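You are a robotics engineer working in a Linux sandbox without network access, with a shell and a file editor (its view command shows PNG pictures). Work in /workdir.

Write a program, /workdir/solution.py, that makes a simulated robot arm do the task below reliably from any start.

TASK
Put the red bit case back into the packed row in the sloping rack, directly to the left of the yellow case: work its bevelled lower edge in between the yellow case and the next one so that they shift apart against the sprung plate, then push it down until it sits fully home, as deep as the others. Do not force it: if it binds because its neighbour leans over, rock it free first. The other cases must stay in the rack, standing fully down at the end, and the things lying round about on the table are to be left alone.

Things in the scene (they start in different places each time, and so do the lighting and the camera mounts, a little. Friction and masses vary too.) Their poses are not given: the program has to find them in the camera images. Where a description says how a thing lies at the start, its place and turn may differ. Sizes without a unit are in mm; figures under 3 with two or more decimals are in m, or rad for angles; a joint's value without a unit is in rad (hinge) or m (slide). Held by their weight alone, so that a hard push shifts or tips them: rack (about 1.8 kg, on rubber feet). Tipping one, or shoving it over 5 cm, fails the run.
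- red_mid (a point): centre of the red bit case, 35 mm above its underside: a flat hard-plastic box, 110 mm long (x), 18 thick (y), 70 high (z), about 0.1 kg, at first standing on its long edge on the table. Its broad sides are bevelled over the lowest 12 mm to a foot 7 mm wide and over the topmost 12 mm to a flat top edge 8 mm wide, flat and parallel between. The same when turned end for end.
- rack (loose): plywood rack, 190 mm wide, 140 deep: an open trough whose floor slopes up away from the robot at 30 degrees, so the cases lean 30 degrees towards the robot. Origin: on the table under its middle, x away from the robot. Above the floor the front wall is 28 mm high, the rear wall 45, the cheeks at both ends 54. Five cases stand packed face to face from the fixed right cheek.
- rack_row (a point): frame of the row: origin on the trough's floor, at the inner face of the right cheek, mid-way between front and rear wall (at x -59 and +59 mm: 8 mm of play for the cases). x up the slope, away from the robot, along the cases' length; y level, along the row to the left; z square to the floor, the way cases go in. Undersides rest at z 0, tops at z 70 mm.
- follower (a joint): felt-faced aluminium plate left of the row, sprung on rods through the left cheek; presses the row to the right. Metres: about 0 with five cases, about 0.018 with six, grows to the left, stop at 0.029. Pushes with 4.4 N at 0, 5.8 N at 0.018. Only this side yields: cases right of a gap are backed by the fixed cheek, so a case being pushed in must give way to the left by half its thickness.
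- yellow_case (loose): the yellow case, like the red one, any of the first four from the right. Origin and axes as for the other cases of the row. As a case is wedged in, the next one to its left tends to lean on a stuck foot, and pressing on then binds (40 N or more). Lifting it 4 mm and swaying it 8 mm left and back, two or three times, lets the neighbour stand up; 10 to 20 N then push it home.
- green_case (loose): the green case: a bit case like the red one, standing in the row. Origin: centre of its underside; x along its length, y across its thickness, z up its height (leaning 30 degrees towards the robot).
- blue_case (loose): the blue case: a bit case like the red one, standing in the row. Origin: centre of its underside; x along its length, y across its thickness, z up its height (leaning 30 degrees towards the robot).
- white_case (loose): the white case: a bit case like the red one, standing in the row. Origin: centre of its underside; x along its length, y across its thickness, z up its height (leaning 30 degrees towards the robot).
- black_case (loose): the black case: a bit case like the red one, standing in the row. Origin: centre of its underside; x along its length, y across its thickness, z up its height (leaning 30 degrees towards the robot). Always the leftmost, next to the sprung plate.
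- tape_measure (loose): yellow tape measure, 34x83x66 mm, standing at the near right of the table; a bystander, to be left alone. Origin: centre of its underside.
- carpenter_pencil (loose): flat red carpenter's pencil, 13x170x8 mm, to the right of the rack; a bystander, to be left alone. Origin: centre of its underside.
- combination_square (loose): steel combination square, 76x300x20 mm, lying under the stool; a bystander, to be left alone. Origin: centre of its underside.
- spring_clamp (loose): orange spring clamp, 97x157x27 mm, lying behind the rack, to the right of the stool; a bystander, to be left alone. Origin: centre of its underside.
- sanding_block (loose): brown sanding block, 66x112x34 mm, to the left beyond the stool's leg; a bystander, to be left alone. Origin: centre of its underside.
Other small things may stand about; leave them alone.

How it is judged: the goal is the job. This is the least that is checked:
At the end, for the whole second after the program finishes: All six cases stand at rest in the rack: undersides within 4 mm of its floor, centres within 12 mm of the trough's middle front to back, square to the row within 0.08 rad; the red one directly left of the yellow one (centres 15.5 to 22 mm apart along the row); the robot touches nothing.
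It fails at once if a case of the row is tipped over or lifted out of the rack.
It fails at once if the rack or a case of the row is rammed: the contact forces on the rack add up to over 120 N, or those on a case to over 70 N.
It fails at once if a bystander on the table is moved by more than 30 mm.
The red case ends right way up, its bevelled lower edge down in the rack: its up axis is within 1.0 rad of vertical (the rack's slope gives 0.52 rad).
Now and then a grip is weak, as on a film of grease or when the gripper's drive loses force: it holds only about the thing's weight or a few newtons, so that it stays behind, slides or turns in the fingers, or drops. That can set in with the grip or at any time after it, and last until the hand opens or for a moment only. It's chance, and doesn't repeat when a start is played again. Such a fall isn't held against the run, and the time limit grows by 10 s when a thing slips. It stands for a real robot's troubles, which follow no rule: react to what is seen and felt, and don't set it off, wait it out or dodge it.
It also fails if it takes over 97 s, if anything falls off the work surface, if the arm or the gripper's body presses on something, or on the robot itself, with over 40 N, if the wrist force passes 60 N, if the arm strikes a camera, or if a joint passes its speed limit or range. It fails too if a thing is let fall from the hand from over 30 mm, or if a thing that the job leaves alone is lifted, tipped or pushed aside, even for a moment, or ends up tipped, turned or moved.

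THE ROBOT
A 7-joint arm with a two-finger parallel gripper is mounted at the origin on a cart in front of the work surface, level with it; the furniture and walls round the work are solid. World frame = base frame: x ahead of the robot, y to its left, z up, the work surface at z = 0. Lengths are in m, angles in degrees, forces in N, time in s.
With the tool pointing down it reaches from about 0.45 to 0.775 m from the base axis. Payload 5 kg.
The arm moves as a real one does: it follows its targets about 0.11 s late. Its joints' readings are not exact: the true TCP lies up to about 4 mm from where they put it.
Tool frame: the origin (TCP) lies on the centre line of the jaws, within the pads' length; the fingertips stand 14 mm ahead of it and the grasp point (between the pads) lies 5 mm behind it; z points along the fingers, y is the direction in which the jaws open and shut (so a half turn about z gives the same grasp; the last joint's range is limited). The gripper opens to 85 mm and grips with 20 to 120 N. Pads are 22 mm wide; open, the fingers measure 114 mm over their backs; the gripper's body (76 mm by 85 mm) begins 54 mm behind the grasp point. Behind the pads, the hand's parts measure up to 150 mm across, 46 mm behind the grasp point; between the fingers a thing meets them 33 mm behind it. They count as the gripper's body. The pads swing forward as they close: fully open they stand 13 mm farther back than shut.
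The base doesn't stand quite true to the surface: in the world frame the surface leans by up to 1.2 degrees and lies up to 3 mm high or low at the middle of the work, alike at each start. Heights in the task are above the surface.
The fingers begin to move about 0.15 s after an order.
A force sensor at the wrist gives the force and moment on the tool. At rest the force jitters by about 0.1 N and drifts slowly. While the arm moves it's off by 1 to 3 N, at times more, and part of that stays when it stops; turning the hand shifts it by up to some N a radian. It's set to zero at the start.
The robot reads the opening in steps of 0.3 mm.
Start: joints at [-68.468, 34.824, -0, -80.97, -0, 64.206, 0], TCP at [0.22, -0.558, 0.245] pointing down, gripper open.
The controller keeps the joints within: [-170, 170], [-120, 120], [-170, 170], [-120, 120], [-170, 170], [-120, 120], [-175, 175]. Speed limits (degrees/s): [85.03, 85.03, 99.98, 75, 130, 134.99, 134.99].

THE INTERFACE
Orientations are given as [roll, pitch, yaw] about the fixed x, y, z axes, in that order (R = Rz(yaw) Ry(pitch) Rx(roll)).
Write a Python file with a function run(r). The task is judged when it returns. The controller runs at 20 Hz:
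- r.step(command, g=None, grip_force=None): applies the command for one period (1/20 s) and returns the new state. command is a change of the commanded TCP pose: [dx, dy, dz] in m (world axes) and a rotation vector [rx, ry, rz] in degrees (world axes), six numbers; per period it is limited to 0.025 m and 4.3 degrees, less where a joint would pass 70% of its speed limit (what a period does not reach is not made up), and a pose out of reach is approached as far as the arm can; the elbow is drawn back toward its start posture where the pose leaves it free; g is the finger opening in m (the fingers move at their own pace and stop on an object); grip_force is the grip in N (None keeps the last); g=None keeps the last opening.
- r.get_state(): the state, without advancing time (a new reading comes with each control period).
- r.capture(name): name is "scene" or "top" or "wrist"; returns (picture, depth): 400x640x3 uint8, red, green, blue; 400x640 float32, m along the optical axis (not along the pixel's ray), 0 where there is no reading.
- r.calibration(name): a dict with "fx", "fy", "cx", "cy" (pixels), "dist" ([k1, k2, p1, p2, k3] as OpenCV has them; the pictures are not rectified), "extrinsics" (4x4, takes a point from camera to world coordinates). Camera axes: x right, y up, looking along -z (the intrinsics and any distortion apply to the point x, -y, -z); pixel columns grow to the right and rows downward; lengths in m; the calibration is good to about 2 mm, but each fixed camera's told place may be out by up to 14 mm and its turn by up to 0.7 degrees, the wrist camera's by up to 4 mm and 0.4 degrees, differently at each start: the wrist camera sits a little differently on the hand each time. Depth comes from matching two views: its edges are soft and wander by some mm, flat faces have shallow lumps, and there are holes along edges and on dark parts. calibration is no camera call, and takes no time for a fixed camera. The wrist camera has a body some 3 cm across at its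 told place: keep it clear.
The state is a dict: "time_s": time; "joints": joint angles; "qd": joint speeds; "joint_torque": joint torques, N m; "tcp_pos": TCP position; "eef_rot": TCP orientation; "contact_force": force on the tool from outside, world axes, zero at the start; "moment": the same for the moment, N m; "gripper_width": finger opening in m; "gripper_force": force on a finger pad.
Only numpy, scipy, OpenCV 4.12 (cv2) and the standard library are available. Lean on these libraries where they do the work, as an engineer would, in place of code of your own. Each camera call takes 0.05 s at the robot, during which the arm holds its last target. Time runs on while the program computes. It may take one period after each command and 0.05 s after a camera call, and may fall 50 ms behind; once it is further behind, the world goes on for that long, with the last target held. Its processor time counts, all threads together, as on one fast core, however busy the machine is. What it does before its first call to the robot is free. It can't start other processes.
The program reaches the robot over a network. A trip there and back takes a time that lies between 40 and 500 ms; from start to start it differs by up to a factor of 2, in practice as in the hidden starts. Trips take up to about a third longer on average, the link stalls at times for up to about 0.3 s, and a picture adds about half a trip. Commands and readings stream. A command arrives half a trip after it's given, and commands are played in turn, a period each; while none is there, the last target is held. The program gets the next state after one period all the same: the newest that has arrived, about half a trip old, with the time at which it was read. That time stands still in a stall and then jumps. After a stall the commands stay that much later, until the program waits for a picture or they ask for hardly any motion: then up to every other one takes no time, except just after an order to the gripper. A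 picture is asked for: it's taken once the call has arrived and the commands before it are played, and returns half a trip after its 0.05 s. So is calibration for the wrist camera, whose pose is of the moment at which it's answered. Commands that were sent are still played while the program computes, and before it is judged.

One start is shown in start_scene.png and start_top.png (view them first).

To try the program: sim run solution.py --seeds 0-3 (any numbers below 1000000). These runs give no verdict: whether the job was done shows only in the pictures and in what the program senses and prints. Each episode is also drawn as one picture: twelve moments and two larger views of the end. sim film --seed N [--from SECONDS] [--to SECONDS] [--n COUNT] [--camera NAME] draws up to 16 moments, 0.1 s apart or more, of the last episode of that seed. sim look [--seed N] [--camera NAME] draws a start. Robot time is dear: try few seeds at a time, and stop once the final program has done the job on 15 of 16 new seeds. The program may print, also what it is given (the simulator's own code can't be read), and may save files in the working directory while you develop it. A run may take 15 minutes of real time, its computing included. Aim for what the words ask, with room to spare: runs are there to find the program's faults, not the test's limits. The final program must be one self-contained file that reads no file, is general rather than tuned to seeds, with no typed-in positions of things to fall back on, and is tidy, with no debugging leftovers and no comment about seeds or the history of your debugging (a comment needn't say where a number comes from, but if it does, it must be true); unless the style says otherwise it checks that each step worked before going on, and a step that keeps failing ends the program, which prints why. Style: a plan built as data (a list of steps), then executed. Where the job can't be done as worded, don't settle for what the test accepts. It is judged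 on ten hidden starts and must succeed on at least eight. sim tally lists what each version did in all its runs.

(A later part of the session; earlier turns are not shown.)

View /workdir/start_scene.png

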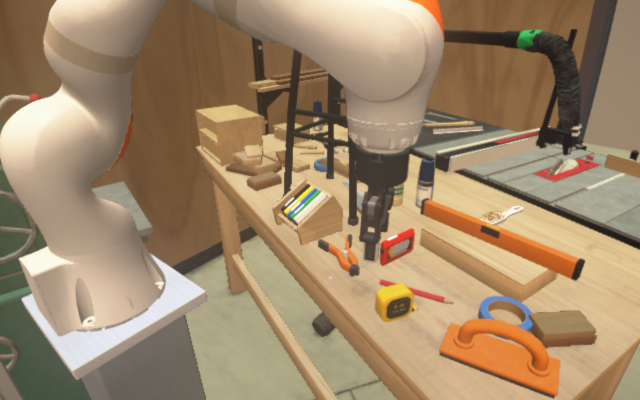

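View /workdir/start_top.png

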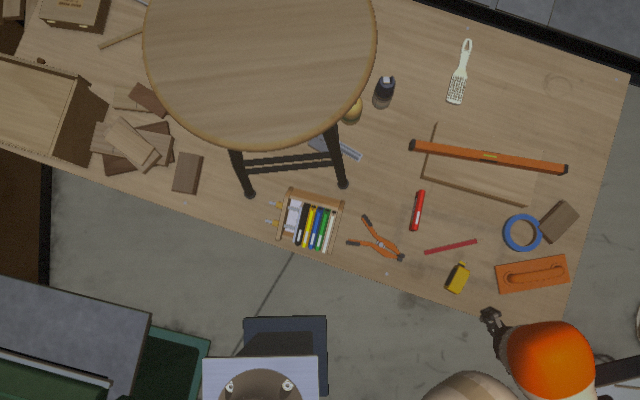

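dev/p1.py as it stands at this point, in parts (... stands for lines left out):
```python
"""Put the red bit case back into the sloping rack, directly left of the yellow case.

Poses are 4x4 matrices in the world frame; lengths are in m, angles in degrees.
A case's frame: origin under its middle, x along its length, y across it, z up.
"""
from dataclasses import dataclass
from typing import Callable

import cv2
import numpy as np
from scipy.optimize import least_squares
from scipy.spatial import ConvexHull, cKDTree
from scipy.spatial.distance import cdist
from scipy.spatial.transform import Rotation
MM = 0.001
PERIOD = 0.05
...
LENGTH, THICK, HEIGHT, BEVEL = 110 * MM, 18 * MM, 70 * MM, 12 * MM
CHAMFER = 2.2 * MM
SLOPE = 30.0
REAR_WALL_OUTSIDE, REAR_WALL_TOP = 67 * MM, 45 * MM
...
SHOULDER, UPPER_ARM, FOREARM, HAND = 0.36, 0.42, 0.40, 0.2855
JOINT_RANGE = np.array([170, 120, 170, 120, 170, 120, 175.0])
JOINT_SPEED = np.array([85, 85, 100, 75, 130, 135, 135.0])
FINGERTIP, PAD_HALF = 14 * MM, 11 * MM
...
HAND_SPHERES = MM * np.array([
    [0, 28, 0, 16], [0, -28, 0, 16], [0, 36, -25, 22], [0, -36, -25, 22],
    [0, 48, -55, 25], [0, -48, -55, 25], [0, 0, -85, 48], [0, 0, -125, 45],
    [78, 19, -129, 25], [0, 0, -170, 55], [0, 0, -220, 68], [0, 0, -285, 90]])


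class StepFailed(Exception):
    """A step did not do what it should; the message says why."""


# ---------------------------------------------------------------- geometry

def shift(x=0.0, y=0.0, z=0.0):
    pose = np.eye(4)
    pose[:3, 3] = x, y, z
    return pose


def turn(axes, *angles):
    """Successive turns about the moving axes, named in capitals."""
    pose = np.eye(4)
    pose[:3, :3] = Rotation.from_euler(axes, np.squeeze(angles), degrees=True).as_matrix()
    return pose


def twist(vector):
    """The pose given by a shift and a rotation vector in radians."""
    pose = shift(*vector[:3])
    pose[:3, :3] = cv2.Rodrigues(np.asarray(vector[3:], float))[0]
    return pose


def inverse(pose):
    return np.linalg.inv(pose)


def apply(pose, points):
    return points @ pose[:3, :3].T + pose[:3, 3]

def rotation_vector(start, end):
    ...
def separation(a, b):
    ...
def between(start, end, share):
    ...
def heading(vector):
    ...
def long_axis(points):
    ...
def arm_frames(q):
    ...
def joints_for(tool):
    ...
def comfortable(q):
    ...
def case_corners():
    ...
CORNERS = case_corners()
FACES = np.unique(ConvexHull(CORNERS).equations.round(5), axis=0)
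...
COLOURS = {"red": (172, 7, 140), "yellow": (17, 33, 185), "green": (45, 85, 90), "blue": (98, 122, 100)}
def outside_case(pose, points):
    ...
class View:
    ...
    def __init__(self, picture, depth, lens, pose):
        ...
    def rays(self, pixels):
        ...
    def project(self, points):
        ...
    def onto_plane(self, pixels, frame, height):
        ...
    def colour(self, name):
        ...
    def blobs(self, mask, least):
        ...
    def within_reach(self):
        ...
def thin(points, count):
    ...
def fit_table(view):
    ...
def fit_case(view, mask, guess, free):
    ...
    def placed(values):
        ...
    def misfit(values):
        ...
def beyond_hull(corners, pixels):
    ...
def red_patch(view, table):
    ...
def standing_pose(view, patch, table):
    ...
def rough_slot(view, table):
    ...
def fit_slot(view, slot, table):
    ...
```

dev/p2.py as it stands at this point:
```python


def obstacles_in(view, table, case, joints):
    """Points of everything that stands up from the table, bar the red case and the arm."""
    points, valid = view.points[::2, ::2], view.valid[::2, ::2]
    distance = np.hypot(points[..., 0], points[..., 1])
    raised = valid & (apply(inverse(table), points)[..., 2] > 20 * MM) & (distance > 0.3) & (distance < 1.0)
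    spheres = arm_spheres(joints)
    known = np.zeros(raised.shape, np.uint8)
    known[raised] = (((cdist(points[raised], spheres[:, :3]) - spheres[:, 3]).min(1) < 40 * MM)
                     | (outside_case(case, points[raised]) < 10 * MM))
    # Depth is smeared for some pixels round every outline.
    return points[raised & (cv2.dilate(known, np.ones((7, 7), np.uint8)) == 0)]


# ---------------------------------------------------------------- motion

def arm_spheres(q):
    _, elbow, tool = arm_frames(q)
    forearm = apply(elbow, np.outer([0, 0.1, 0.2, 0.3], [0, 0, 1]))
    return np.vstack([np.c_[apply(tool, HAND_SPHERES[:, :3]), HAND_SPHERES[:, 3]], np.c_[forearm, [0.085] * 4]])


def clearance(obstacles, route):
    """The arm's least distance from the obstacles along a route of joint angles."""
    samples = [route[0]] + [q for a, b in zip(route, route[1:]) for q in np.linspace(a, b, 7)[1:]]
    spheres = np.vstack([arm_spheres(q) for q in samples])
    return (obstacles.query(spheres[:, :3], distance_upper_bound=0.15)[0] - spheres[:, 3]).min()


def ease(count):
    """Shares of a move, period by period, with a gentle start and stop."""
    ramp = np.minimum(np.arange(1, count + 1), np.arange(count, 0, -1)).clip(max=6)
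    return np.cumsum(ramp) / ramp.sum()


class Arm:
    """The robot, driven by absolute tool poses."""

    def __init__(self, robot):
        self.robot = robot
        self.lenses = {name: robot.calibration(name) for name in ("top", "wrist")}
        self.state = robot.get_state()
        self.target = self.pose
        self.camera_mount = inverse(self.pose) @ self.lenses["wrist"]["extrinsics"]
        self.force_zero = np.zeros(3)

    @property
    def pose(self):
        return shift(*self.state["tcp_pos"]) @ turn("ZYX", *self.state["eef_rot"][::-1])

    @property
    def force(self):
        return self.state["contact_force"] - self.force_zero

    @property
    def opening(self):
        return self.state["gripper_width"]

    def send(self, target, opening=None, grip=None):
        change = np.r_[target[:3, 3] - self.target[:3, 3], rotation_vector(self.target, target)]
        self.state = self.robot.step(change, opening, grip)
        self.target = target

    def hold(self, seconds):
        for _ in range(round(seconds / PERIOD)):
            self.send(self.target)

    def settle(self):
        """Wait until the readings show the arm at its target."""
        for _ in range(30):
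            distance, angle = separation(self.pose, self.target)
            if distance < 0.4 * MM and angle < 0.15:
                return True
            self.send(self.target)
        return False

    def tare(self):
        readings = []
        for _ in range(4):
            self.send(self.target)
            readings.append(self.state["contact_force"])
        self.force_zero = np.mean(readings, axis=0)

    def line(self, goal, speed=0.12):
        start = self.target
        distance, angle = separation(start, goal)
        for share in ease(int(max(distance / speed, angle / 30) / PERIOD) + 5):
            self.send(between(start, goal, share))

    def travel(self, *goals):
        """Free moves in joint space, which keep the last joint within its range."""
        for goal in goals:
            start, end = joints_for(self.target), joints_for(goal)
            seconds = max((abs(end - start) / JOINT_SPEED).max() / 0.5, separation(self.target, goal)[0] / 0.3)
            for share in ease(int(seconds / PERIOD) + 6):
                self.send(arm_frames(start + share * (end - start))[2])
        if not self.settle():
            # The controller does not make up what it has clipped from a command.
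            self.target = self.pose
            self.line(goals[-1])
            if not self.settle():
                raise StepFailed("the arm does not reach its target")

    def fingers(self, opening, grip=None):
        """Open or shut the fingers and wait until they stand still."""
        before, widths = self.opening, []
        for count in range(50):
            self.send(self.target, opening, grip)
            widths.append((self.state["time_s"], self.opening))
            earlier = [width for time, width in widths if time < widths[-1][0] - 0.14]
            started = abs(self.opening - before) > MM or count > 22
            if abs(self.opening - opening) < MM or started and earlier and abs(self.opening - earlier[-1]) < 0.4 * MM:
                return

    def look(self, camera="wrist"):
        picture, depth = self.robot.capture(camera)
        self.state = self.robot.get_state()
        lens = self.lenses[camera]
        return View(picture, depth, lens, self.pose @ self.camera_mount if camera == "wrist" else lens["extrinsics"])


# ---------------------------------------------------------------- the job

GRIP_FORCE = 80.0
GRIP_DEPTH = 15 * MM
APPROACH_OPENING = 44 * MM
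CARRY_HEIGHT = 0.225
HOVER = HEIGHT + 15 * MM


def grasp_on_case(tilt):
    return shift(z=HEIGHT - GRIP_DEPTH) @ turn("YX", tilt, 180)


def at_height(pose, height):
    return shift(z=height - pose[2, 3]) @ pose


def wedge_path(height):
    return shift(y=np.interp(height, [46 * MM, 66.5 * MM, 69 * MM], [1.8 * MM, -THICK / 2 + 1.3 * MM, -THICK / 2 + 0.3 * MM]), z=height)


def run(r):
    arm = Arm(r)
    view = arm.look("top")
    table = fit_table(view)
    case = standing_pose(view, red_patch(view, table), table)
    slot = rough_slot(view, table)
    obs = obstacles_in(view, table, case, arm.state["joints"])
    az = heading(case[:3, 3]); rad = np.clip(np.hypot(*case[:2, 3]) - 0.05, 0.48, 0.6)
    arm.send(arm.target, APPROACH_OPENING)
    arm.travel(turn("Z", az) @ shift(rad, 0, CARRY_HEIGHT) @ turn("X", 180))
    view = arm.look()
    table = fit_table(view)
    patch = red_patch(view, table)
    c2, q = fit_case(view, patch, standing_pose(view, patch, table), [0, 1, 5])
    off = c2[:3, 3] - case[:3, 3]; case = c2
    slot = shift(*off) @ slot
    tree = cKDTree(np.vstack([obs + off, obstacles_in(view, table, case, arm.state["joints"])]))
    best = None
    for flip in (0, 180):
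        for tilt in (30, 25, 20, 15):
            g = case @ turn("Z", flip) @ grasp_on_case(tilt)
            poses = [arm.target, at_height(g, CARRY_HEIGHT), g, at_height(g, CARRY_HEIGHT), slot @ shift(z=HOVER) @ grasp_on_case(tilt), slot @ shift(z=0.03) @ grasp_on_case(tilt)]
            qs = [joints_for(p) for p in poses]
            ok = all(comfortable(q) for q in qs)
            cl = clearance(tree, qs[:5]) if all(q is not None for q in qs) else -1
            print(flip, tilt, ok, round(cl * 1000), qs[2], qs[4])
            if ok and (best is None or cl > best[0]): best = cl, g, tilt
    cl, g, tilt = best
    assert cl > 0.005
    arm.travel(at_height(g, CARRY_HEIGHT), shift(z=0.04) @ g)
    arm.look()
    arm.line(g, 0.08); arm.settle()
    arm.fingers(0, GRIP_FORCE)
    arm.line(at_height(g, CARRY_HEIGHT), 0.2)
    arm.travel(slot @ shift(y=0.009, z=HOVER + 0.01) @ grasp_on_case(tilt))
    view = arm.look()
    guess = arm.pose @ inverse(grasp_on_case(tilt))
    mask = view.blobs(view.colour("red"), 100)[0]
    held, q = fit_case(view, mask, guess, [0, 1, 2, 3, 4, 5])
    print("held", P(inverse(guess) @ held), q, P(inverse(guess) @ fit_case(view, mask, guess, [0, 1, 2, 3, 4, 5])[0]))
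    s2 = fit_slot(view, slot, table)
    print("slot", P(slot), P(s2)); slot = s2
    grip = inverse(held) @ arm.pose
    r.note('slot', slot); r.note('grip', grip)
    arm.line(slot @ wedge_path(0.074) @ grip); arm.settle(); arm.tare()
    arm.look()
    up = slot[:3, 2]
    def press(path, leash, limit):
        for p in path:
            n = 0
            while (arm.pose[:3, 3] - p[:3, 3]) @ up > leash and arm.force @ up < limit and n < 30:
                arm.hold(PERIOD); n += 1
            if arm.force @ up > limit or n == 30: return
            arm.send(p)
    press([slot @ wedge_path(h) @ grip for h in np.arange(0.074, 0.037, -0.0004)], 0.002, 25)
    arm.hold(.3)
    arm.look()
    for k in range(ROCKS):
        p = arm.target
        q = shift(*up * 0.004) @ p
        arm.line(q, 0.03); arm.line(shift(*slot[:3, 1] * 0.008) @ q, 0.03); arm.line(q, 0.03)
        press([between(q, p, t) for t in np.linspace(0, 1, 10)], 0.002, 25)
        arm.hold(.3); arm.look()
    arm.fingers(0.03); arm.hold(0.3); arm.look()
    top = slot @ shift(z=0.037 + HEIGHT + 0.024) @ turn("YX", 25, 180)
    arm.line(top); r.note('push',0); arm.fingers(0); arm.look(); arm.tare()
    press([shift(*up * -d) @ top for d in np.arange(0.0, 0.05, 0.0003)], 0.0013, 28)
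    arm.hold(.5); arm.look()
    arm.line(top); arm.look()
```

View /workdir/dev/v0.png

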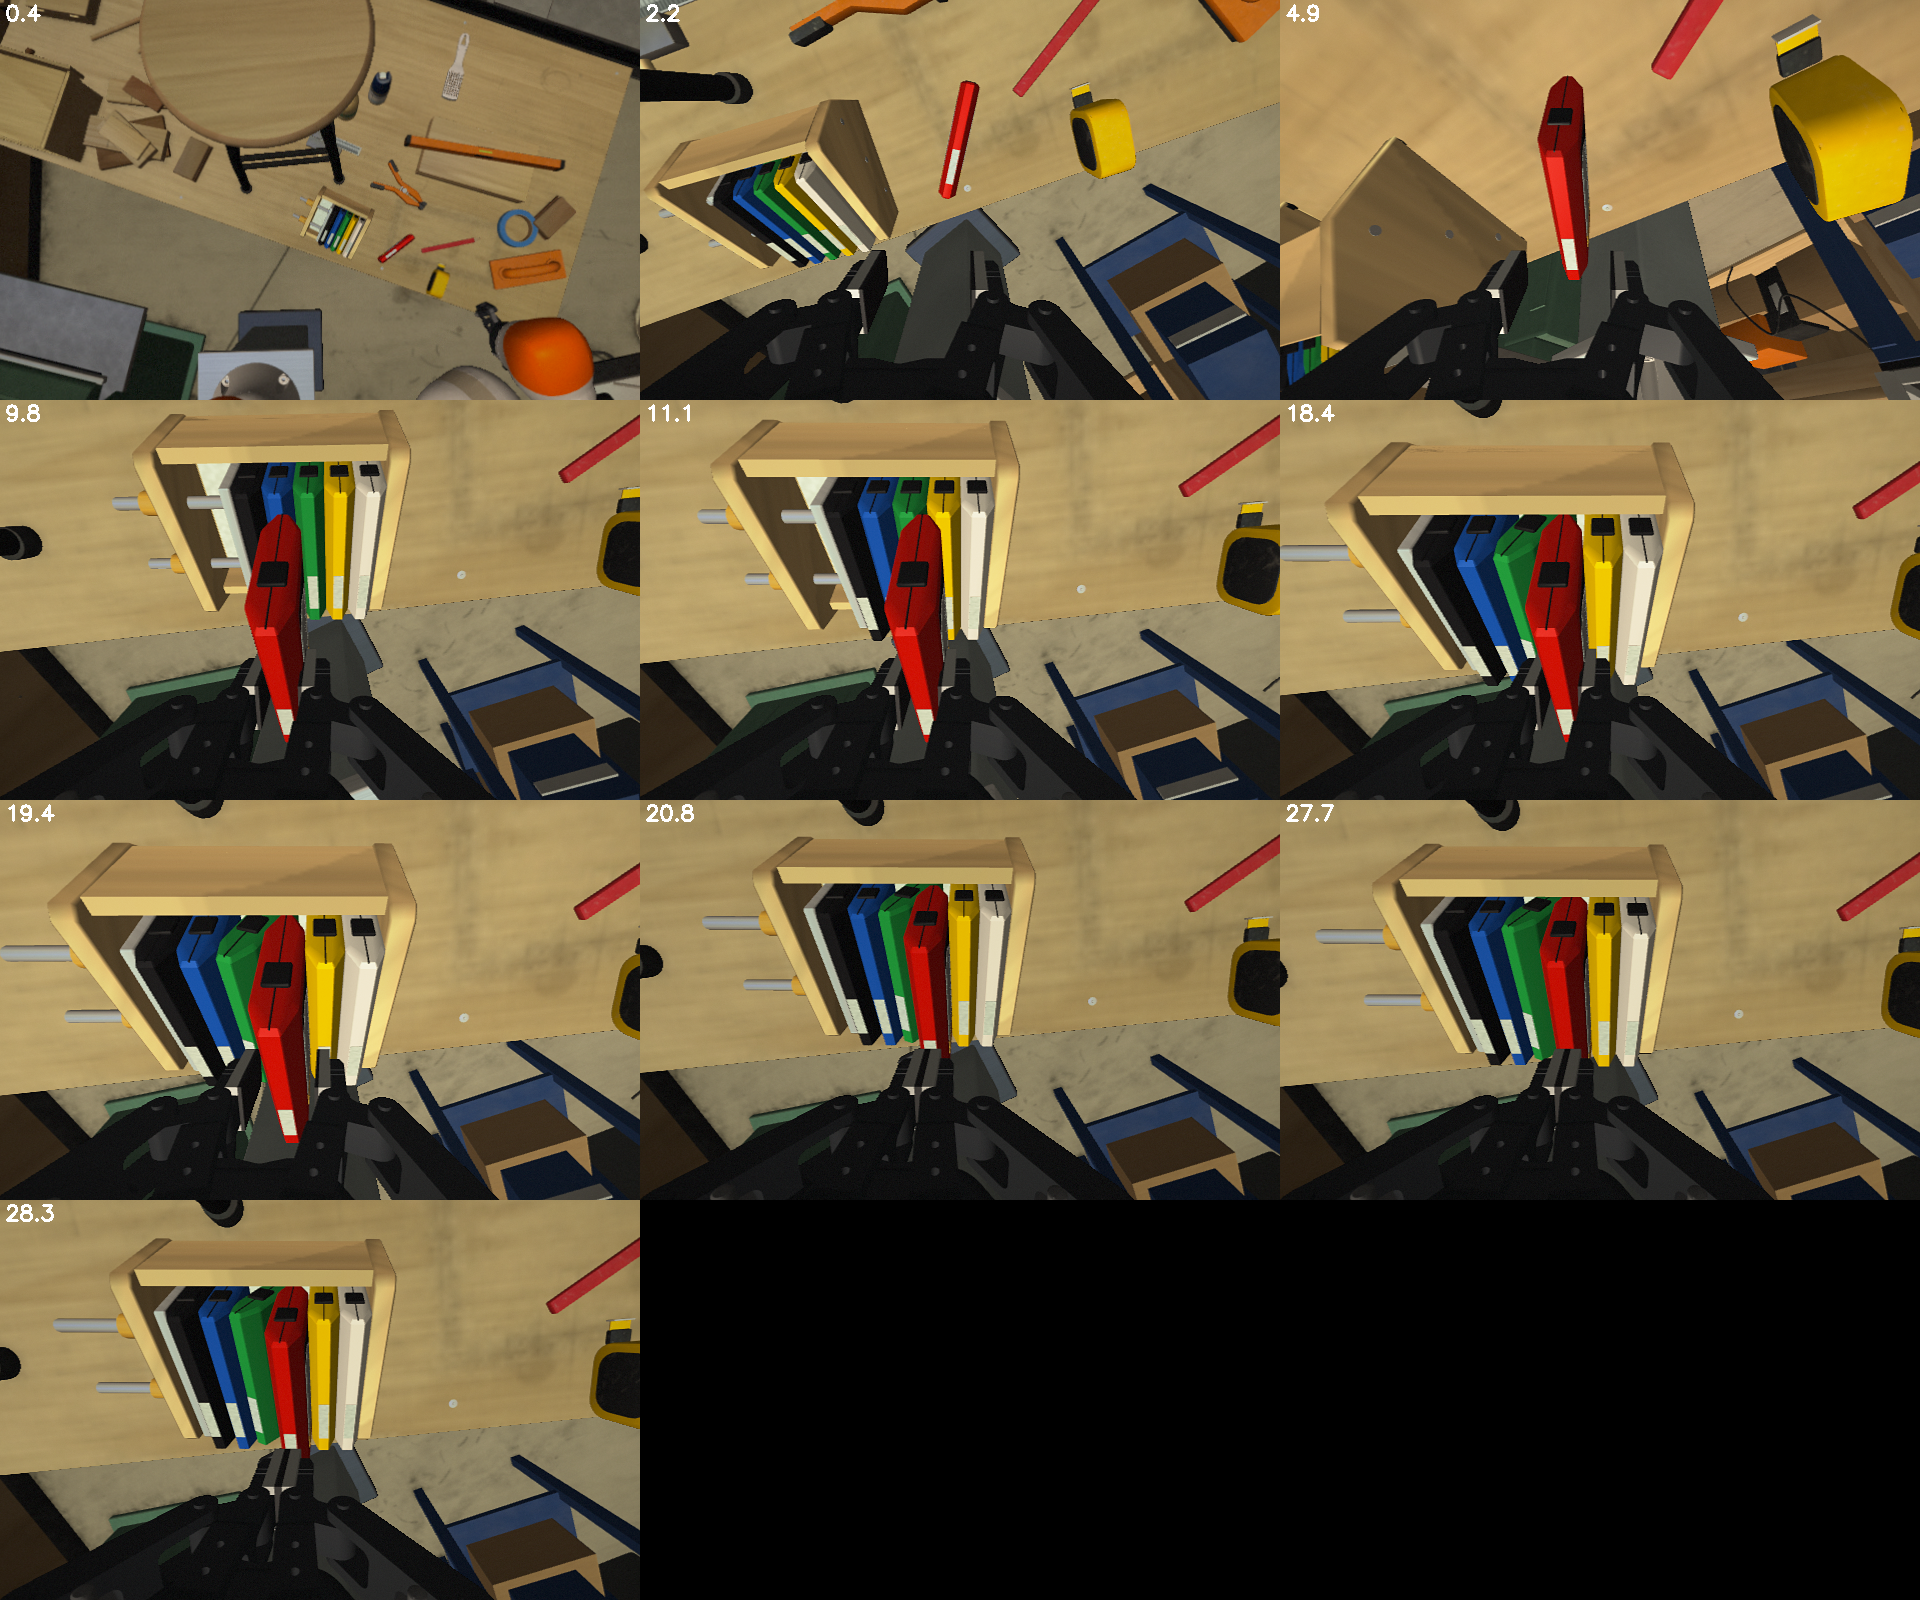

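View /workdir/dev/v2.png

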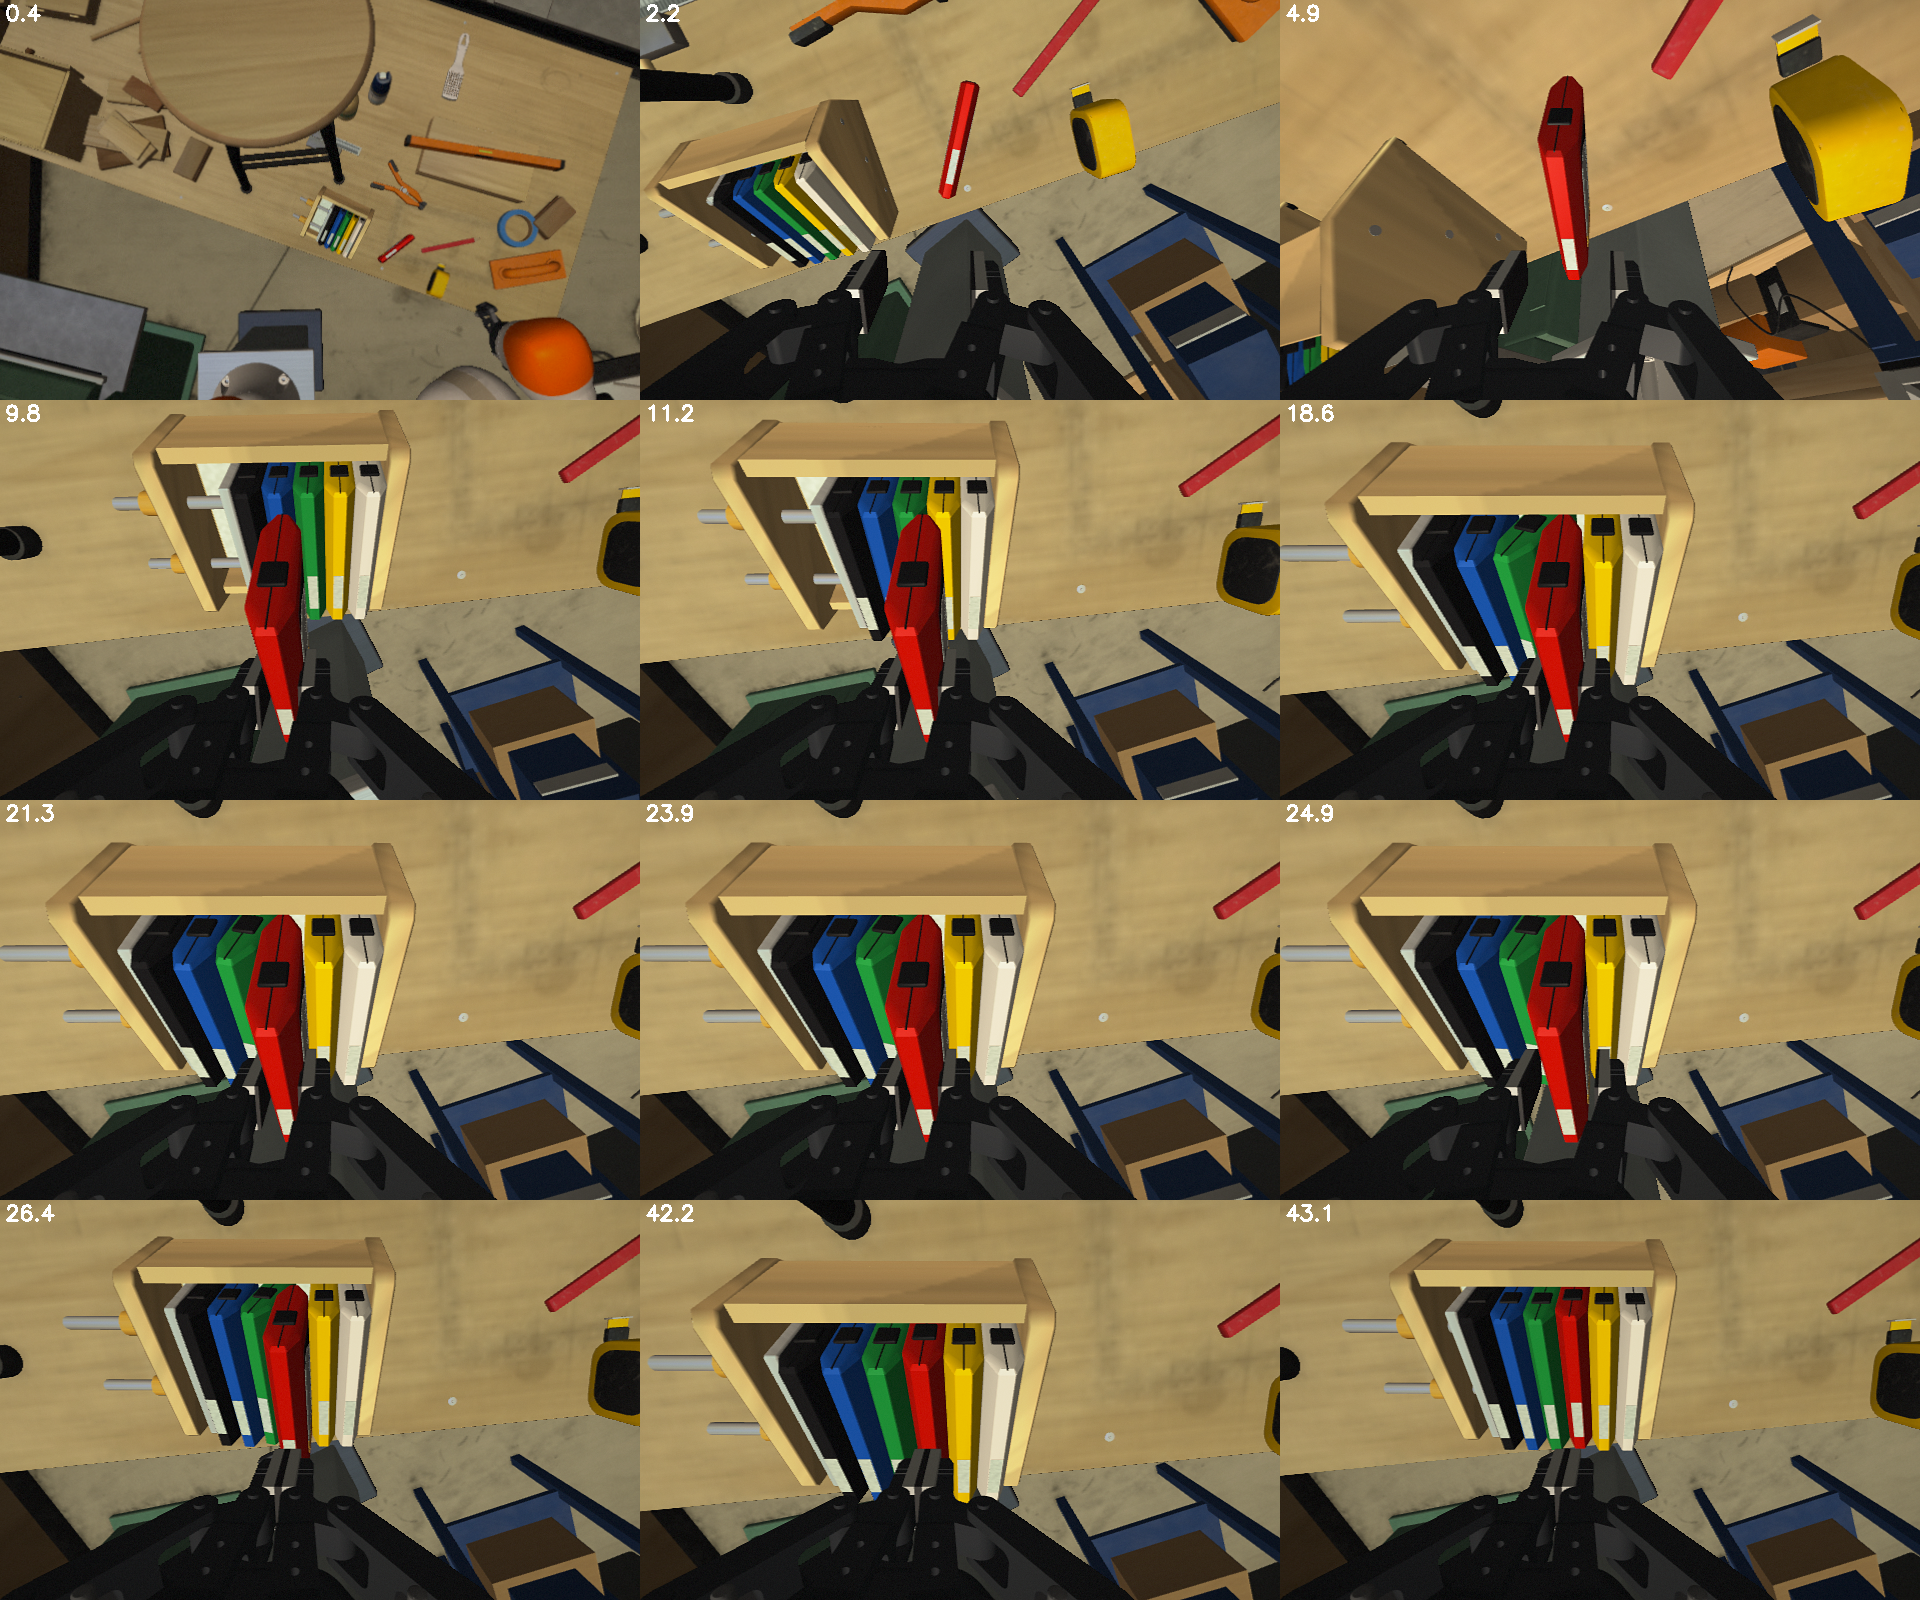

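```bash
cd /workdir; python3 - <<'E'
p1=open('dev/p1.py').read(); p2=open('dev/p2.py').read()
p1=p1.replace('''    """A step did not do what it should; the message says why."""
''','''    """A step did not do what it should; the message says why."""


class Unseen(StepFailed):
    """The pictures do not show what the step needs."""


class Cramped(StepFailed):
    """No grasp that suits the rack can be reached where the case is."""


class Slipped(StepFailed):
    """The case has moved in the fingers."""


class Dropped(StepFailed):
    """The fingers are empty."""


class Missed(StepFailed):
    """The case's foot has landed beside the groove."""


class Bound(StepFailed):
    """The case would go on only by force."""
''').replace('raise StepFailed(','raise Unseen(')
p1=p1.replace("from dataclasses import dataclass\n","from collections import Counter\nfrom dataclasses import dataclass, field\n")
p2=p2[:p2.index('# ---------------------------------------------------------------- the job')]
p2=p2.replace('''    def fingers(self''','''    def creep(self, goal, limit, lead, along=None):
        """Move straight until the force against the move (or against `along`) reaches the limit.

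        The readings arrive late, so the target is never sent more than `lead` beyond the
        last one, and less as the force rises. Returns whether the goal was reached."""
        start = self.target
        distance, angle = separation(start, goal)
        way = (goal[:3, 3] - start[:3, 3]) / max(distance, 1e-9) if along is None else along
        count = int(max(distance / min(lead / 4, 0.5 * MM), angle / 0.2)) + 1
        for share in np.linspace(0, 1, count + 1)[1:]:
            target = between(start, goal, share)
            for _ in range(20):
                load = -self.force @ way
                if load > limit:
                    return False
                if (self.target[:3, 3] - self.state["tcp_pos"]) @ way < lead * (1 - 0.5 * load / limit) + self.sag(way):
                    break
                self.send(self.target)
            self.send(target)
        return True

    def sag(self, way):
        """How far the present load holds the arm back along a direction."""
        return max(0.0, -self.force @ way) * (0.02 + 0.055 * (1 - way[2]**2)**4) * MM

    def fingers(self''')
job='''# ---------------------------------------------------------------- the job

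GRIP_FORCE = 80.0
GRIP_DEPTH = 14 * MM           # of the TCP below the case's top edge
# The arm cannot lean its hand towards itself as far as the rack does, so the hand
# holds the case at one of these tilts about the jaws' axis.
TILTS = (25, 30, 20, 35)
APPROACH_OPENING, LOOSE_OPENING = 44 * MM, 28 * MM
CARRY_HEIGHT = 0.235
SAFE_GAP = 12 * MM
HOVER = shift(y=12 * MM, z=HEIGHT + 22 * MM)   # in the slot's frame; leaves the groove in view
FINGER_GAP = 4 * MM            # kept between the fingertips and the row's tops
BIND_FORCE, TOUCH_FORCE, SWAY_FORCE = 21.0, 12.0, 14.0
LONG_LEAD, SHORT_LEAD = 1.3 * MM, 0.5 * MM
FLUSH = 2 * MM
ALL_AXES, ON_TABLE = [0, 1, 2, 3, 4, 5], [0, 1, 5]


def grasp_on_case(tilt, depth=GRIP_DEPTH):
    """The tool's pose in the case's frame."""
    return shift(z=HEIGHT - depth) @ turn("YX", tilt, 180)


def fingertip_reach(tool):
    """How far the pads' lowest corner lies below the TCP, along z of the frame the tool is given in."""
    return FINGERTIP * abs(tool[2, 2]) + PAD_HALF * abs(tool[2, 0])


def at_height(pose, height):
    return shift(z=height - pose[2, 3]) @ pose


def wedge_path(height):
    """The case's pose in the slot's frame: from the groove, to the left as the bevels demand."""
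    return shift(y=np.interp(height, [46 * MM, 66.5 * MM, 69 * MM], [1.8 * MM, -7.7 * MM, -8.7 * MM]), z=height)


def nearest_upright(pose, frame):
    """The same case, turned end for end if that points its x axis along the frame's."""
    return pose if pose[:3, 0] @ frame[:3, 0] > 0 else pose @ turn("Z", 180)


class Job:
    """What is known of the scene, and the actions that the plan is made of."""

    def __init__(self, robot):
        self.arm = Arm(robot)
        self.parked = self.arm.pose
        self.table = self.slot = self.case = self.spot = None
        self.far_obstacles = self.obstacles = None
        self.grip = None                    # the tool's pose in the case's frame
        self.tilt = TILTS[0]
        self.aim_offsets = [0, 1.5 * MM, -1.5 * MM]
        self.tip_error = None               # how much shorter the fingers felt than the camera made them

    # -- sensing

    @property
    def up(self):
        return self.slot[:3, 2]

    def in_slot(self, pose):
        return inverse(self.slot) @ pose

    def see_case(self, view, guess):
        """The red case's pose, near the guess."""
        red = view.colour("red")
        close = np.zeros(red.shape, np.uint8)
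        close[red & view.valid] = outside_case(guess, view.points[red & view.valid]) < 30 * MM
        patches = view.blobs(red & (cv2.dilate(close, np.ones((9, 9), np.uint8)) > 0), 200)
        if patches:
            pivot = shift(z=HEIGHT - GRIP_DEPTH)
            for pitch in (0, 20, -20):
                start = guess @ pivot @ turn("Y", pitch) @ inverse(pivot)
                pose, explained = fit_case(view, patches[0], start, ALL_AXES)
                if explained > 0.8:
                    return pose
        raise Unseen("the red case is not where it should be")

    def check_grip(self, distance=3 * MM, angle=3.0):
        """Measure how the case sits in the fingers, and make sure that this has not changed."""
        self.arm.hold(0.2)
        view = self.arm.look()
        if self.arm.opening < 5 * MM:
            raise Dropped("the case has left the fingers")
        before = self.grip
        self.case = self.see_case(view, self.arm.pose @ inverse(before))
        self.grip = inverse(self.case) @ self.arm.pose
        moved, turned = separation(before, self.grip)
        if moved > distance or turned > angle:
            raise Slipped(f"the case has slid {moved / MM:.0f} mm and turned {turned:.0f} degrees in the fingers")
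        if self.arm.state["gripper_force"] < GRIP_FORCE / 3:
            raise Slipped("the grip has lost its force")
        return view

    # -- finding and picking

    def survey(self):
        view = self.arm.look("top")
        table = fit_table(view)
        self.case = standing_pose(view, red_patch(view, table), table)
        self.slot = rough_slot(view, table)
        self.far_obstacles = obstacles_in(view, table, self.case, self.arm.state["joints"])

    def find_case(self):
        radius = np.clip(np.hypot(*self.case[:2, 3]) - 0.05, 0.48, 0.6)
        self.arm.send(self.arm.target, APPROACH_OPENING)
        self.arm.travel(turn("Z", heading(self.case[:3, 3])) @ shift(radius, 0, CARRY_HEIGHT) @ turn("X", 180))
        view = self.arm.look()
        self.table = fit_table(view)
        patch = red_patch(view, self.table)
        case, explained = fit_case(view, patch, standing_pose(view, patch, self.table), ON_TABLE)
        if explained < 0.75:
            raise Unseen("the red case does not stand on the table")
        if self.spot is None:
            # The case, seen by both cameras, shows how far the top camera's places are out.
            error = case[:3, 3] - self.case[:3, 3]
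            self.slot = shift(*error) @ self.slot
            self.far_obstacles = self.far_obstacles + error
        self.case = self.spot = case
        near = obstacles_in(view, self.table, case, self.arm.state["joints"])
        self.obstacles = cKDTree(np.vstack([self.far_obstacles, near]))

    def room_for(self, *poses):
        """The arm's clearance on a route through the poses; negative if it cannot be driven."""
        route = [joints_for(pose) for pose in poses]
        return clearance(self.obstacles, route) if all(map(comfortable, route)) else -1.0

    def best_grasp(self, case):
        """(clearance, case's pose, tilt) of the grasp with the most room that also suits the rack."""
        options = []
        for tilt in TILTS:
            grip = grasp_on_case(tilt)
            if not all(comfortable(joints_for(self.slot @ pose @ grip)) for pose in (HOVER, wedge_path(30 * MM))):
                continue
            for way in (case, case @ turn("Z", 180)):
                above = at_height(way @ grip, CARRY_HEIGHT)
                room = min(self.room_for(self.arm.target, above, way @ grip),
                           self.room_for(above, at_height(self.slot @ HOVER @ grip, CARRY_HEIGHT)))
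                options.append((min(room, 2.5 * SAFE_GAP), way, tilt))
        if not options:
            raise StepFailed("the rack is out of the arm's reach")
        return max(options, key=lambda option: option[0])

    def take(self, case, grip):
        tool = case @ grip
        self.arm.travel(at_height(tool, CARRY_HEIGHT), shift(z=50 * MM) @ tool)
        self.case = self.see_case(self.arm.look(), case)
        self.spot = case @ shift(*(inverse(case) @ self.case @ shift(z=HEIGHT))[:2, 3])
        self.arm.line(self.spot @ grip, speed=0.08)
        self.arm.settle()
        self.arm.fingers(0, GRIP_FORCE)
        self.grip = grip
        if abs(self.arm.opening - THICK) > 4 * MM:
            raise Dropped("the fingers have not shut on the case")

    def grasp(self):
        room, case, self.tilt = self.best_grasp(self.case)
        if room < SAFE_GAP:
            raise Cramped("there is no room for a tilted hand round the case")
        self.take(case, grasp_on_case(self.tilt))

    def lift(self):
        self.arm.line(shift(z=14 * MM) @ self.arm.target, speed=0.05)
        self.check_grip(distance=7 * MM, angle=4.0)

    def carry(self):
        hover = self.slot @ HOVER @ grasp_on_case(self.tilt)
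        self.arm.line(at_height(self.arm.target, CARRY_HEIGHT), speed=0.2)
        self.arm.travel(at_height(hover, CARRY_HEIGHT))
        self.check_grip()

    # -- putting in

    def aim(self):
        """Measure the groove and the held case in one picture, so that the camera's errors cancel."""
        for _ in range(3):
            self.arm.line(self.slot @ HOVER @ self.grip)
            self.arm.settle()
            guess, self.slot = self.slot, fit_slot(self.check_grip(), self.slot, self.table)
            distance, angle = separation(guess, self.slot)
            if distance < 3 * MM and angle < 1:
                return
        raise Unseen("the measurements of the groove do not agree")

    def lower_to(self, height, limit, lead, offset=0.0):
        return self.arm.creep(self.slot @ shift(y=offset) @ wedge_path(height) @ self.grip, limit, lead, -self.up)

    def enter_groove(self):
        offset = self.aim_offsets[0]
        self.arm.line(self.slot @ shift(y=offset) @ wedge_path(HEIGHT + 3 * MM) @ self.grip)
        self.arm.settle()
        self.arm.tare()
        if not (self.lower_to(69 * MM, TOUCH_FORCE, SHORT_LEAD, offset)
                and self.lower_to(66.5 * MM, BIND_FORCE, SHORT_LEAD * 1.5, offset)):
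            raise Missed("the case's foot does not go into the groove")
        self.slot = self.slot @ shift(y=offset)

    def foot_height(self):
        return self.in_slot(self.arm.target @ inverse(self.grip))[2, 3]

    def lowest_in_grip(self):
        """The foot's height at which the fingertips come near the row's tops."""
        gap = FINGER_GAP if self.tip_error is None else FINGER_GAP / 3 - self.tip_error
        return HEIGHT + gap + fingertip_reach(self.grip) - self.grip[2, 3]

    def wedge(self):
        """Work the case in as far as the fingers can go with it, or until it binds."""
        self.lower_to(self.foot_height(), BIND_FORCE, LONG_LEAD)
        for height in (57 * MM, 46 * MM, 0):
            height = max(height, self.lowest_in_grip())
            if height < self.foot_height():
                free = self.lower_to(height, BIND_FORCE, LONG_LEAD)
                self.check_grip()
                if not free and self.foot_height() > HEIGHT - 2 * BEVEL:
                    raise Bound("the case binds between the bevels")
                if not free:
                    return

    def sway(self):
        """Lift the case a little and sway it to the left and back, so that its neighbour stands up."""
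        low = self.arm.target
        high = shift(*(4 * MM * self.up)) @ low
        self.arm.line(high, speed=0.02)
        for _ in range(3):
            self.arm.creep(shift(*(8 * MM * self.slot[:3, 1])) @ high, SWAY_FORCE, 2.5 * MM)
            self.arm.hold(0.1)
            self.arm.line(high, speed=0.025)
        self.arm.creep(low, BIND_FORCE, LONG_LEAD)

    def rock(self):
        self.sway()
        self.check_grip()

    def pusher(self, x, y, top):
        """The tool's pose with its fingertips at a point of the slot's frame."""
        tool = turn("YX", self.tilt, 180)
        return self.slot @ shift(x, y, top + fingertip_reach(tool) - (self.tip_error or 0.0)) @ tool

    def let_go(self):
        self.arm.fingers(LOOSE_OPENING)
        self.arm.line(self.pusher(0, 0, self.foot_height() + HEIGHT + 12 * MM))
        self.arm.fingers(0)
        self.arm.settle()
        self.case = self.see_case(self.arm.look(), self.case)
        case = self.in_slot(self.case)
        if abs(case[1, 3]) > 7 * MM or case[2, 3] > HEIGHT - BEVEL:
            raise Bound("the case has not stayed wedged in the row")

    def press_down(self, y, top):
        """Press the case whose top edge is at (y, top) in the slot's frame down to the floor."""
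        arm = self.arm
        arm.line(self.pusher(0, y, top + FINGER_GAP + 2 * MM))
        arm.settle()
        arm.tare()
        if arm.creep(self.pusher(0, y, top - 8 * MM), 2.0, 1.5 * SHORT_LEAD):
            raise Unseen("the fingertips do not feel the case")
        touch = self.in_slot(arm.pose)[2, 3] - self.in_slot(self.pusher(0, y, top))[2, 3]
        self.tip_error = (self.tip_error or 0.0) - touch
        if top > HEIGHT + 3 * MM and not arm.creep(self.pusher(0, y, HEIGHT + 2 * MM), BIND_FORCE, LONG_LEAD, -self.up):
            return False
        arm.creep(self.pusher(0, y, HEIGHT - 3 * MM), TOUCH_FORCE + 3, SHORT_LEAD, -self.up)
        return True

    def back_off(self):
        """Rise from the case, and look where it is."""
        top = self.in_slot(self.arm.target)[2, 3] - self.in_slot(self.pusher(0, 0, 0))[2, 3]
        self.arm.line(self.pusher(0, 0, top + 20 * MM), speed=0.08)
        self.arm.settle()
        view = self.arm.look()
        self.case = self.see_case(view, self.slot @ shift(z=top - HEIGHT))
        return view

    def push_home(self):
        _, y, top = apply(self.in_slot(self.case), np.array([0, 0, HEIGHT]))
        self.press_down(y, top)
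        self.back_off()
        height = self.in_slot(self.case)[2, 3]
        if height > FLUSH:
            raise Bound(f"the case binds {height / MM:.0f} mm short of home")

    def check_row(self):
        self.arm.line(self.pusher(0, 0, HEIGHT + 35 * MM))
        self.arm.settle()
        self.tops = row_tops(self.arm.look(), self.slot)
        if len(self.tops) != 6:
            raise Unseen(f"the row shows {len(self.tops)} cases")
        if max(top for _, top in self.tops) > HEIGHT + FLUSH:
            raise Bound("a case stands proud of the row")
        if abs(np.diff([y for y, _ in self.tops]) - THICK).max() > 3 * MM:
            raise StepFailed("the cases do not stand square and packed")

    # -- remedies

    def stay(self):
        self.arm.hold(0.2)

    def park(self):
        """Clear the top camera's view."""
        self.arm.send(self.arm.target, APPROACH_OPENING)
        self.arm.line(at_height(self.arm.target, CARRY_HEIGHT))
        self.arm.travel(self.parked)

    def set_down(self):
        """Stand the case on its spot, open the hand and rise."""
        arm = self.arm
        for height in (25 * MM, 6 * MM):
            goal = self.spot @ shift(z=height) @ self.grip
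            if np.linalg.norm(goal[:2, 3] - arm.target[:2, 3]) > 30 * MM:
                arm.line(at_height(arm.target, CARRY_HEIGHT))
                arm.travel(at_height(goal, CARRY_HEIGHT))
            if goal[2, 3] < arm.target[2, 3]:
                arm.line(goal)
                self.check_grip(distance=np.inf, angle=np.inf)
        arm.tare()
        arm.creep(self.spot @ shift(z=-4 * MM) @ self.grip, 3.0, LONG_LEAD, -self.spot[:3, 2])
        arm.fingers(APPROACH_OPENING)
        arm.line(at_height(arm.target, CARRY_HEIGHT))
        self.case = self.spot

    def make_room(self):
        """Turn and shift the case with an upright hand, to where a tilted one can take it."""
        raise StepFailed("not yet")

    def lift_out(self):
        self.arm.line(shift(*(10 * MM * self.up)) @ self.arm.target, speed=0.05)
        self.aim_offsets = self.aim_offsets[1:] + self.aim_offsets[:1]

    def regrip(self):
        """Take a fresh hold of the case where it sticks in the row."""
        arm = self.arm
        arm.fingers(LOOSE_OPENING)
        self.case = self.see_case(arm.look(), self.case)
        height = self.in_slot(self.case)[2, 3]
        self.grip = grasp_on_case(self.tilt)
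        depth = GRIP_DEPTH - max(0.0, self.lowest_in_grip() - height)
        self.grip = grasp_on_case(self.tilt, depth)
        if depth + fingertip_reach(self.grip) < 6 * MM:
            raise StepFailed("too little of the case stands out to take hold of")
        top = apply(self.in_slot(self.case), np.array([0, 0, HEIGHT]))
        arm.line(self.slot @ shift(*top) @ shift(z=-HEIGHT) @ self.grip, speed=0.05)
        arm.settle()
        arm.tare()
        arm.fingers(0, GRIP_FORCE)
        self.check_grip(distance=np.inf, angle=np.inf)

    def level_row(self):
        self.press_down(*max(self.tops, key=lambda top: top[1]))


@dataclass(frozen=True)
class Step:
    name: str
    action: Callable
    # For each kind of failure: the action that mends it, and the step at which the plan goes on.
    remedies: dict = field(default_factory=dict)


OVER_TABLE = {Slipped: (Job.set_down, "find the case"), Dropped: (Job.park, "survey")}
IN_ROW = {Slipped: (Job.regrip, "wedge it in"), Dropped: (Job.regrip, "wedge it in")}
PLAN = [
    Step("survey", Job.survey, {Unseen: (Job.stay, "survey")}),
    Step("find the case", Job.find_case, {Unseen: (Job.park, "survey")}),
    Step("grasp it", Job.grasp, {Cramped: (Job.make_room, "find the case"), Unseen: (Job.park, "survey"), **OVER_TABLE}),
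    Step("lift it", Job.lift, OVER_TABLE),
    Step("carry it to the rack", Job.carry, OVER_TABLE),
    Step("aim at the groove", Job.aim, {Unseen: (Job.stay, "aim at the groove"), **OVER_TABLE}),
    Step("enter the groove", Job.enter_groove, {Missed: (Job.lift_out, "aim at the groove")}),
    Step("wedge it in", Job.wedge, {Bound: (Job.sway, "wedge it in"), **IN_ROW}),
    Step("rock it", Job.rock, IN_ROW),
    Step("let go", Job.let_go, {Bound: (Job.regrip, "wedge it in")}),
    Step("push it home", Job.push_home, {Bound: (Job.regrip, "rock it")}),
    Step("check the row", Job.check_row, {Bound: (Job.level_row, "check the row"), Unseen: (Job.stay, "check the row")}),
]
MAX_FAILURES = 3


def execute(plan, job):
    """Run the steps in turn. A failure is mended if it has a remedy and does not keep coming."""
    names = [step.name for step in plan]
    failures = Counter()
    index, remedy = 0, None
    step = plan[0]
    while index < len(plan):
        try:
            if remedy:
                remedy(job)
            step, remedy = plan[index], None
            step.action(job)
            index += 1
        except StepFailed as failure:
            failures[step.name] += 1
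            print(f"{job.arm.state['time_s']:.1f} s, {step.name}: {failure}")
            if type(failure) not in step.remedies or failures[step.name] > MAX_FAILURES:
                print(f"Giving up at '{step.name}'.")
                return
            remedy, resume = step.remedies[type(failure)]
            index = names.index(resume)
    print("The red case is home, left of the yellow one.")


def run(r):
    execute(PLAN, Job(r))
'''
p2=p2.replace('''def obstacles_in(''','''def row_tops(view, slot):
    """(y, z) in the slot's frame of each case's top edge, from right to left; z at its higher end."""
    local = apply(inverse(slot), view.points[view.valid])
    local = local[(abs(local - [0, 0, HEIGHT + 4 * MM]) < [42 * MM, 5 * THICK, 10 * MM]).all(1)]
    tops = []
    for y in THICK * np.arange(-4, 5):
        ridge = local[abs(local[:, 1] - y) < THICK / 2]
        halves = [ridge[ridge[:, 0] < -15 * MM], ridge[ridge[:, 0] > 15 * MM]]
        if min(map(len, halves)) > 40:
            heights = [np.percentile(half[:, 2], 70) for half in halves]
            tops.append((np.median(ridge[ridge[:, 2] > min(heights) - 2 * MM, 1]), max(heights)))
    return tops


def obstacles_in(''')
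open('solution.py','w').write(p1+p2+job)
E
cat >> dev/rec.py <<'E'
def _wrap(name):
    f=getattr(Job,name)
    def g(self,*a,**k):
        try: return f(self,*a,**k)
        finally:
            if self.slot is not None: REC.note(name,(self.slot,self.grip,self.case,self.arm.force_zero,getattr(self,'tip_error',None)))
    return g
def _named(step):
    def g(job):
        i=len(REC.log)
        try: step.action(job)
        finally:
            REC.note(step.name,(job.slot,job.grip,job.case,job.arm.force_zero,job.tip_error))
            if job.slot is not None and step.name not in('survey',):
                F=np.array([s['contact_force']-job.arm.force_zero for _,s in REC.log[i:]] or [np.zeros(3)])@job.slot[:3,:3]
                x=''
                if step.name=='grasp it': x='tilt %s q %s'%(job.tilt,job.arm.state['joints'].round())
                elif step.name=='find the case': x=P(job.case)
                elif step.name in('lift it','carry it to the rack'): x=P(job.grip)
                elif step.name=='aim at the groove': x=P(job.slot)
                elif step.name=='check the row': x='%s tip %.1f'%((np.array(job.tops).T*1000).round(1).tolist(),job.tip_error*1000)
                else: x='%s Fz %.0f Fy %.0f..%.0f'%(P(job.in_slot(job.case)).round(1),F[:,2].max(),F[:,1].min(),F[:,1].max())
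                print('  %.1f %s'%(job.arm.state['time_s'],step.name[:6]),x)
    return Step(step.name,g,step.remedies)
PLAN=[_named(s) for s in PLAN]
E
cat > dev/go.sh <<'E'
cd /workdir; cat solution.py dev/rec.py ${2:-/dev/null} > dev/t.py; sim run dev/t.py --seeds $1 | sed 's/(forces smoothed.*limit)//'
E
bash dev/go.sh 2-3
```

```text
seed 2: ran (59.49 s, 0.27 s of it while the program computed)
  peaks : {'wrist_N': 19.76, 'joint_speed': 0.49}
  printed:
      2.3 find t [ 414.85 -391.38    4.39    0.39    1.26  125.39]
      6.6 grasp  tilt 25 q [-46.  61.   2. -67.   2.  76.   9.]
      7.6 lift i [  0.24  -0.4   54.65 179.87  25.04   0.2 ]
      11.0 carry  [  0.19  -0.52  54.64 179.81  25.18   0.22]
      12.5 aim at [ 487.78 -254.78   46.92   -1.08  -30.93  -26.92]
      16.5 enter  [ 0.9 12.9 89.8  0.4  0.1 -0.7] Fz 6 Fy -5..1
      19.5 wedge  [-0.3 -4.4 57.5 -0.4  0.1 -0. ] Fz 21 Fy -9..-6
    19.5 s, wedge it in: the case binds between the bevels
      32.5 wedge  [-0.2  1.  36.9 -0.2 -0.1 -0. ] Fz 11 Fy -11..-5
      39.6 rock i [-0.1  1.3 36.8 -0.1 -0.  -0. ] Fz 10 Fy -11..-4
      41.3 let go [-0.4 -0.5 36.4 -2.1 -0.1  0.2] Fz 5 Fy -7..1
      57.2 push i [-1.6  1.5 -0.1  1.9 -0.2 -0.1] Fz 19 Fy -4..1
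      58.0 check  [[-35.9, -18.1, -0.8, 17.2, 34.6, 52.3], [70.0, 70.3, 70.3, 70.2, 70.0, 70.1]] tip 2.7
    The red case is home, left of the yellow one.
    rec 837371
seed 3: ran (67.46 s, 0.44 s of it while the program computed)
  peaks : {'wrist_N': 23.22, 'joint_speed': 0.44}
  printed:
      1.9 find t [ 390.84 -442.4     8.14    1.08   -0.07 -144.95]
      8.3 grasp  tilt 25 q [-68.  51.  11. -89.  23.  45.  67.]
      9.2 lift i [  0.03  -0.56  57.47 179.85  25.14   0.18]
      14.9 carry  [  0.07  -0.77  57.37 179.61  25.19   0.07]
      17.5 aim at [ 494.04 -228.76   49.28   -0.82  -30.82  -17.6 ]
      21.5 enter  [ 0.  12.5 92.1 -0.2  0.1 -0.4] Fz 5 Fy -2..1
      24.4 wedge  [-0.3 -4.  57.3 -0.2  0.1 -0.6] Fz 25 Fy -7..-3
    24.4 s, wedge it in: the case binds between the bevels
      37.4 wedge  [-0.2  1.1 34.2 -0.1  0.1 -0.2] Fz 11 Fy -8..-3
      44.0 rock i [-0.3  1.5 34.1  0.   0.5  0.2] Fz 10 Fy -8..-4
      45.7 let go [-0.7  0.5 33.5 -0.1  0.6 -0.7] Fz 3 Fy -5..1
      59.2 push i [-4.5  1.4  1.8  1.2  2.4 -0.9] Fz 16 Fy -4..0
      60.1 check  [[-17.6, -0.2, 17.4, 34.9, 52.8, 70.7], [70.5, 72.9, 70.1, 70.3, 69.7, 69.6]] tip 3.9
    60.1 s, check the row: a case stands proud of the row
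      66.0 check  [[-17.5, 0.0, 17.6, 34.9, 52.7, 70.5], [70.5, 71.3, 70.2, 70.2, 70.0, 69.7]] tip 5.0
    The red case is home, left of the yellow one.
    rec 207829
seed 2 drawn, picture: /workdir/pics/film_9_2.png
seed 3 drawn, picture: /workdir/pics/film_9_3.png
2 run
```

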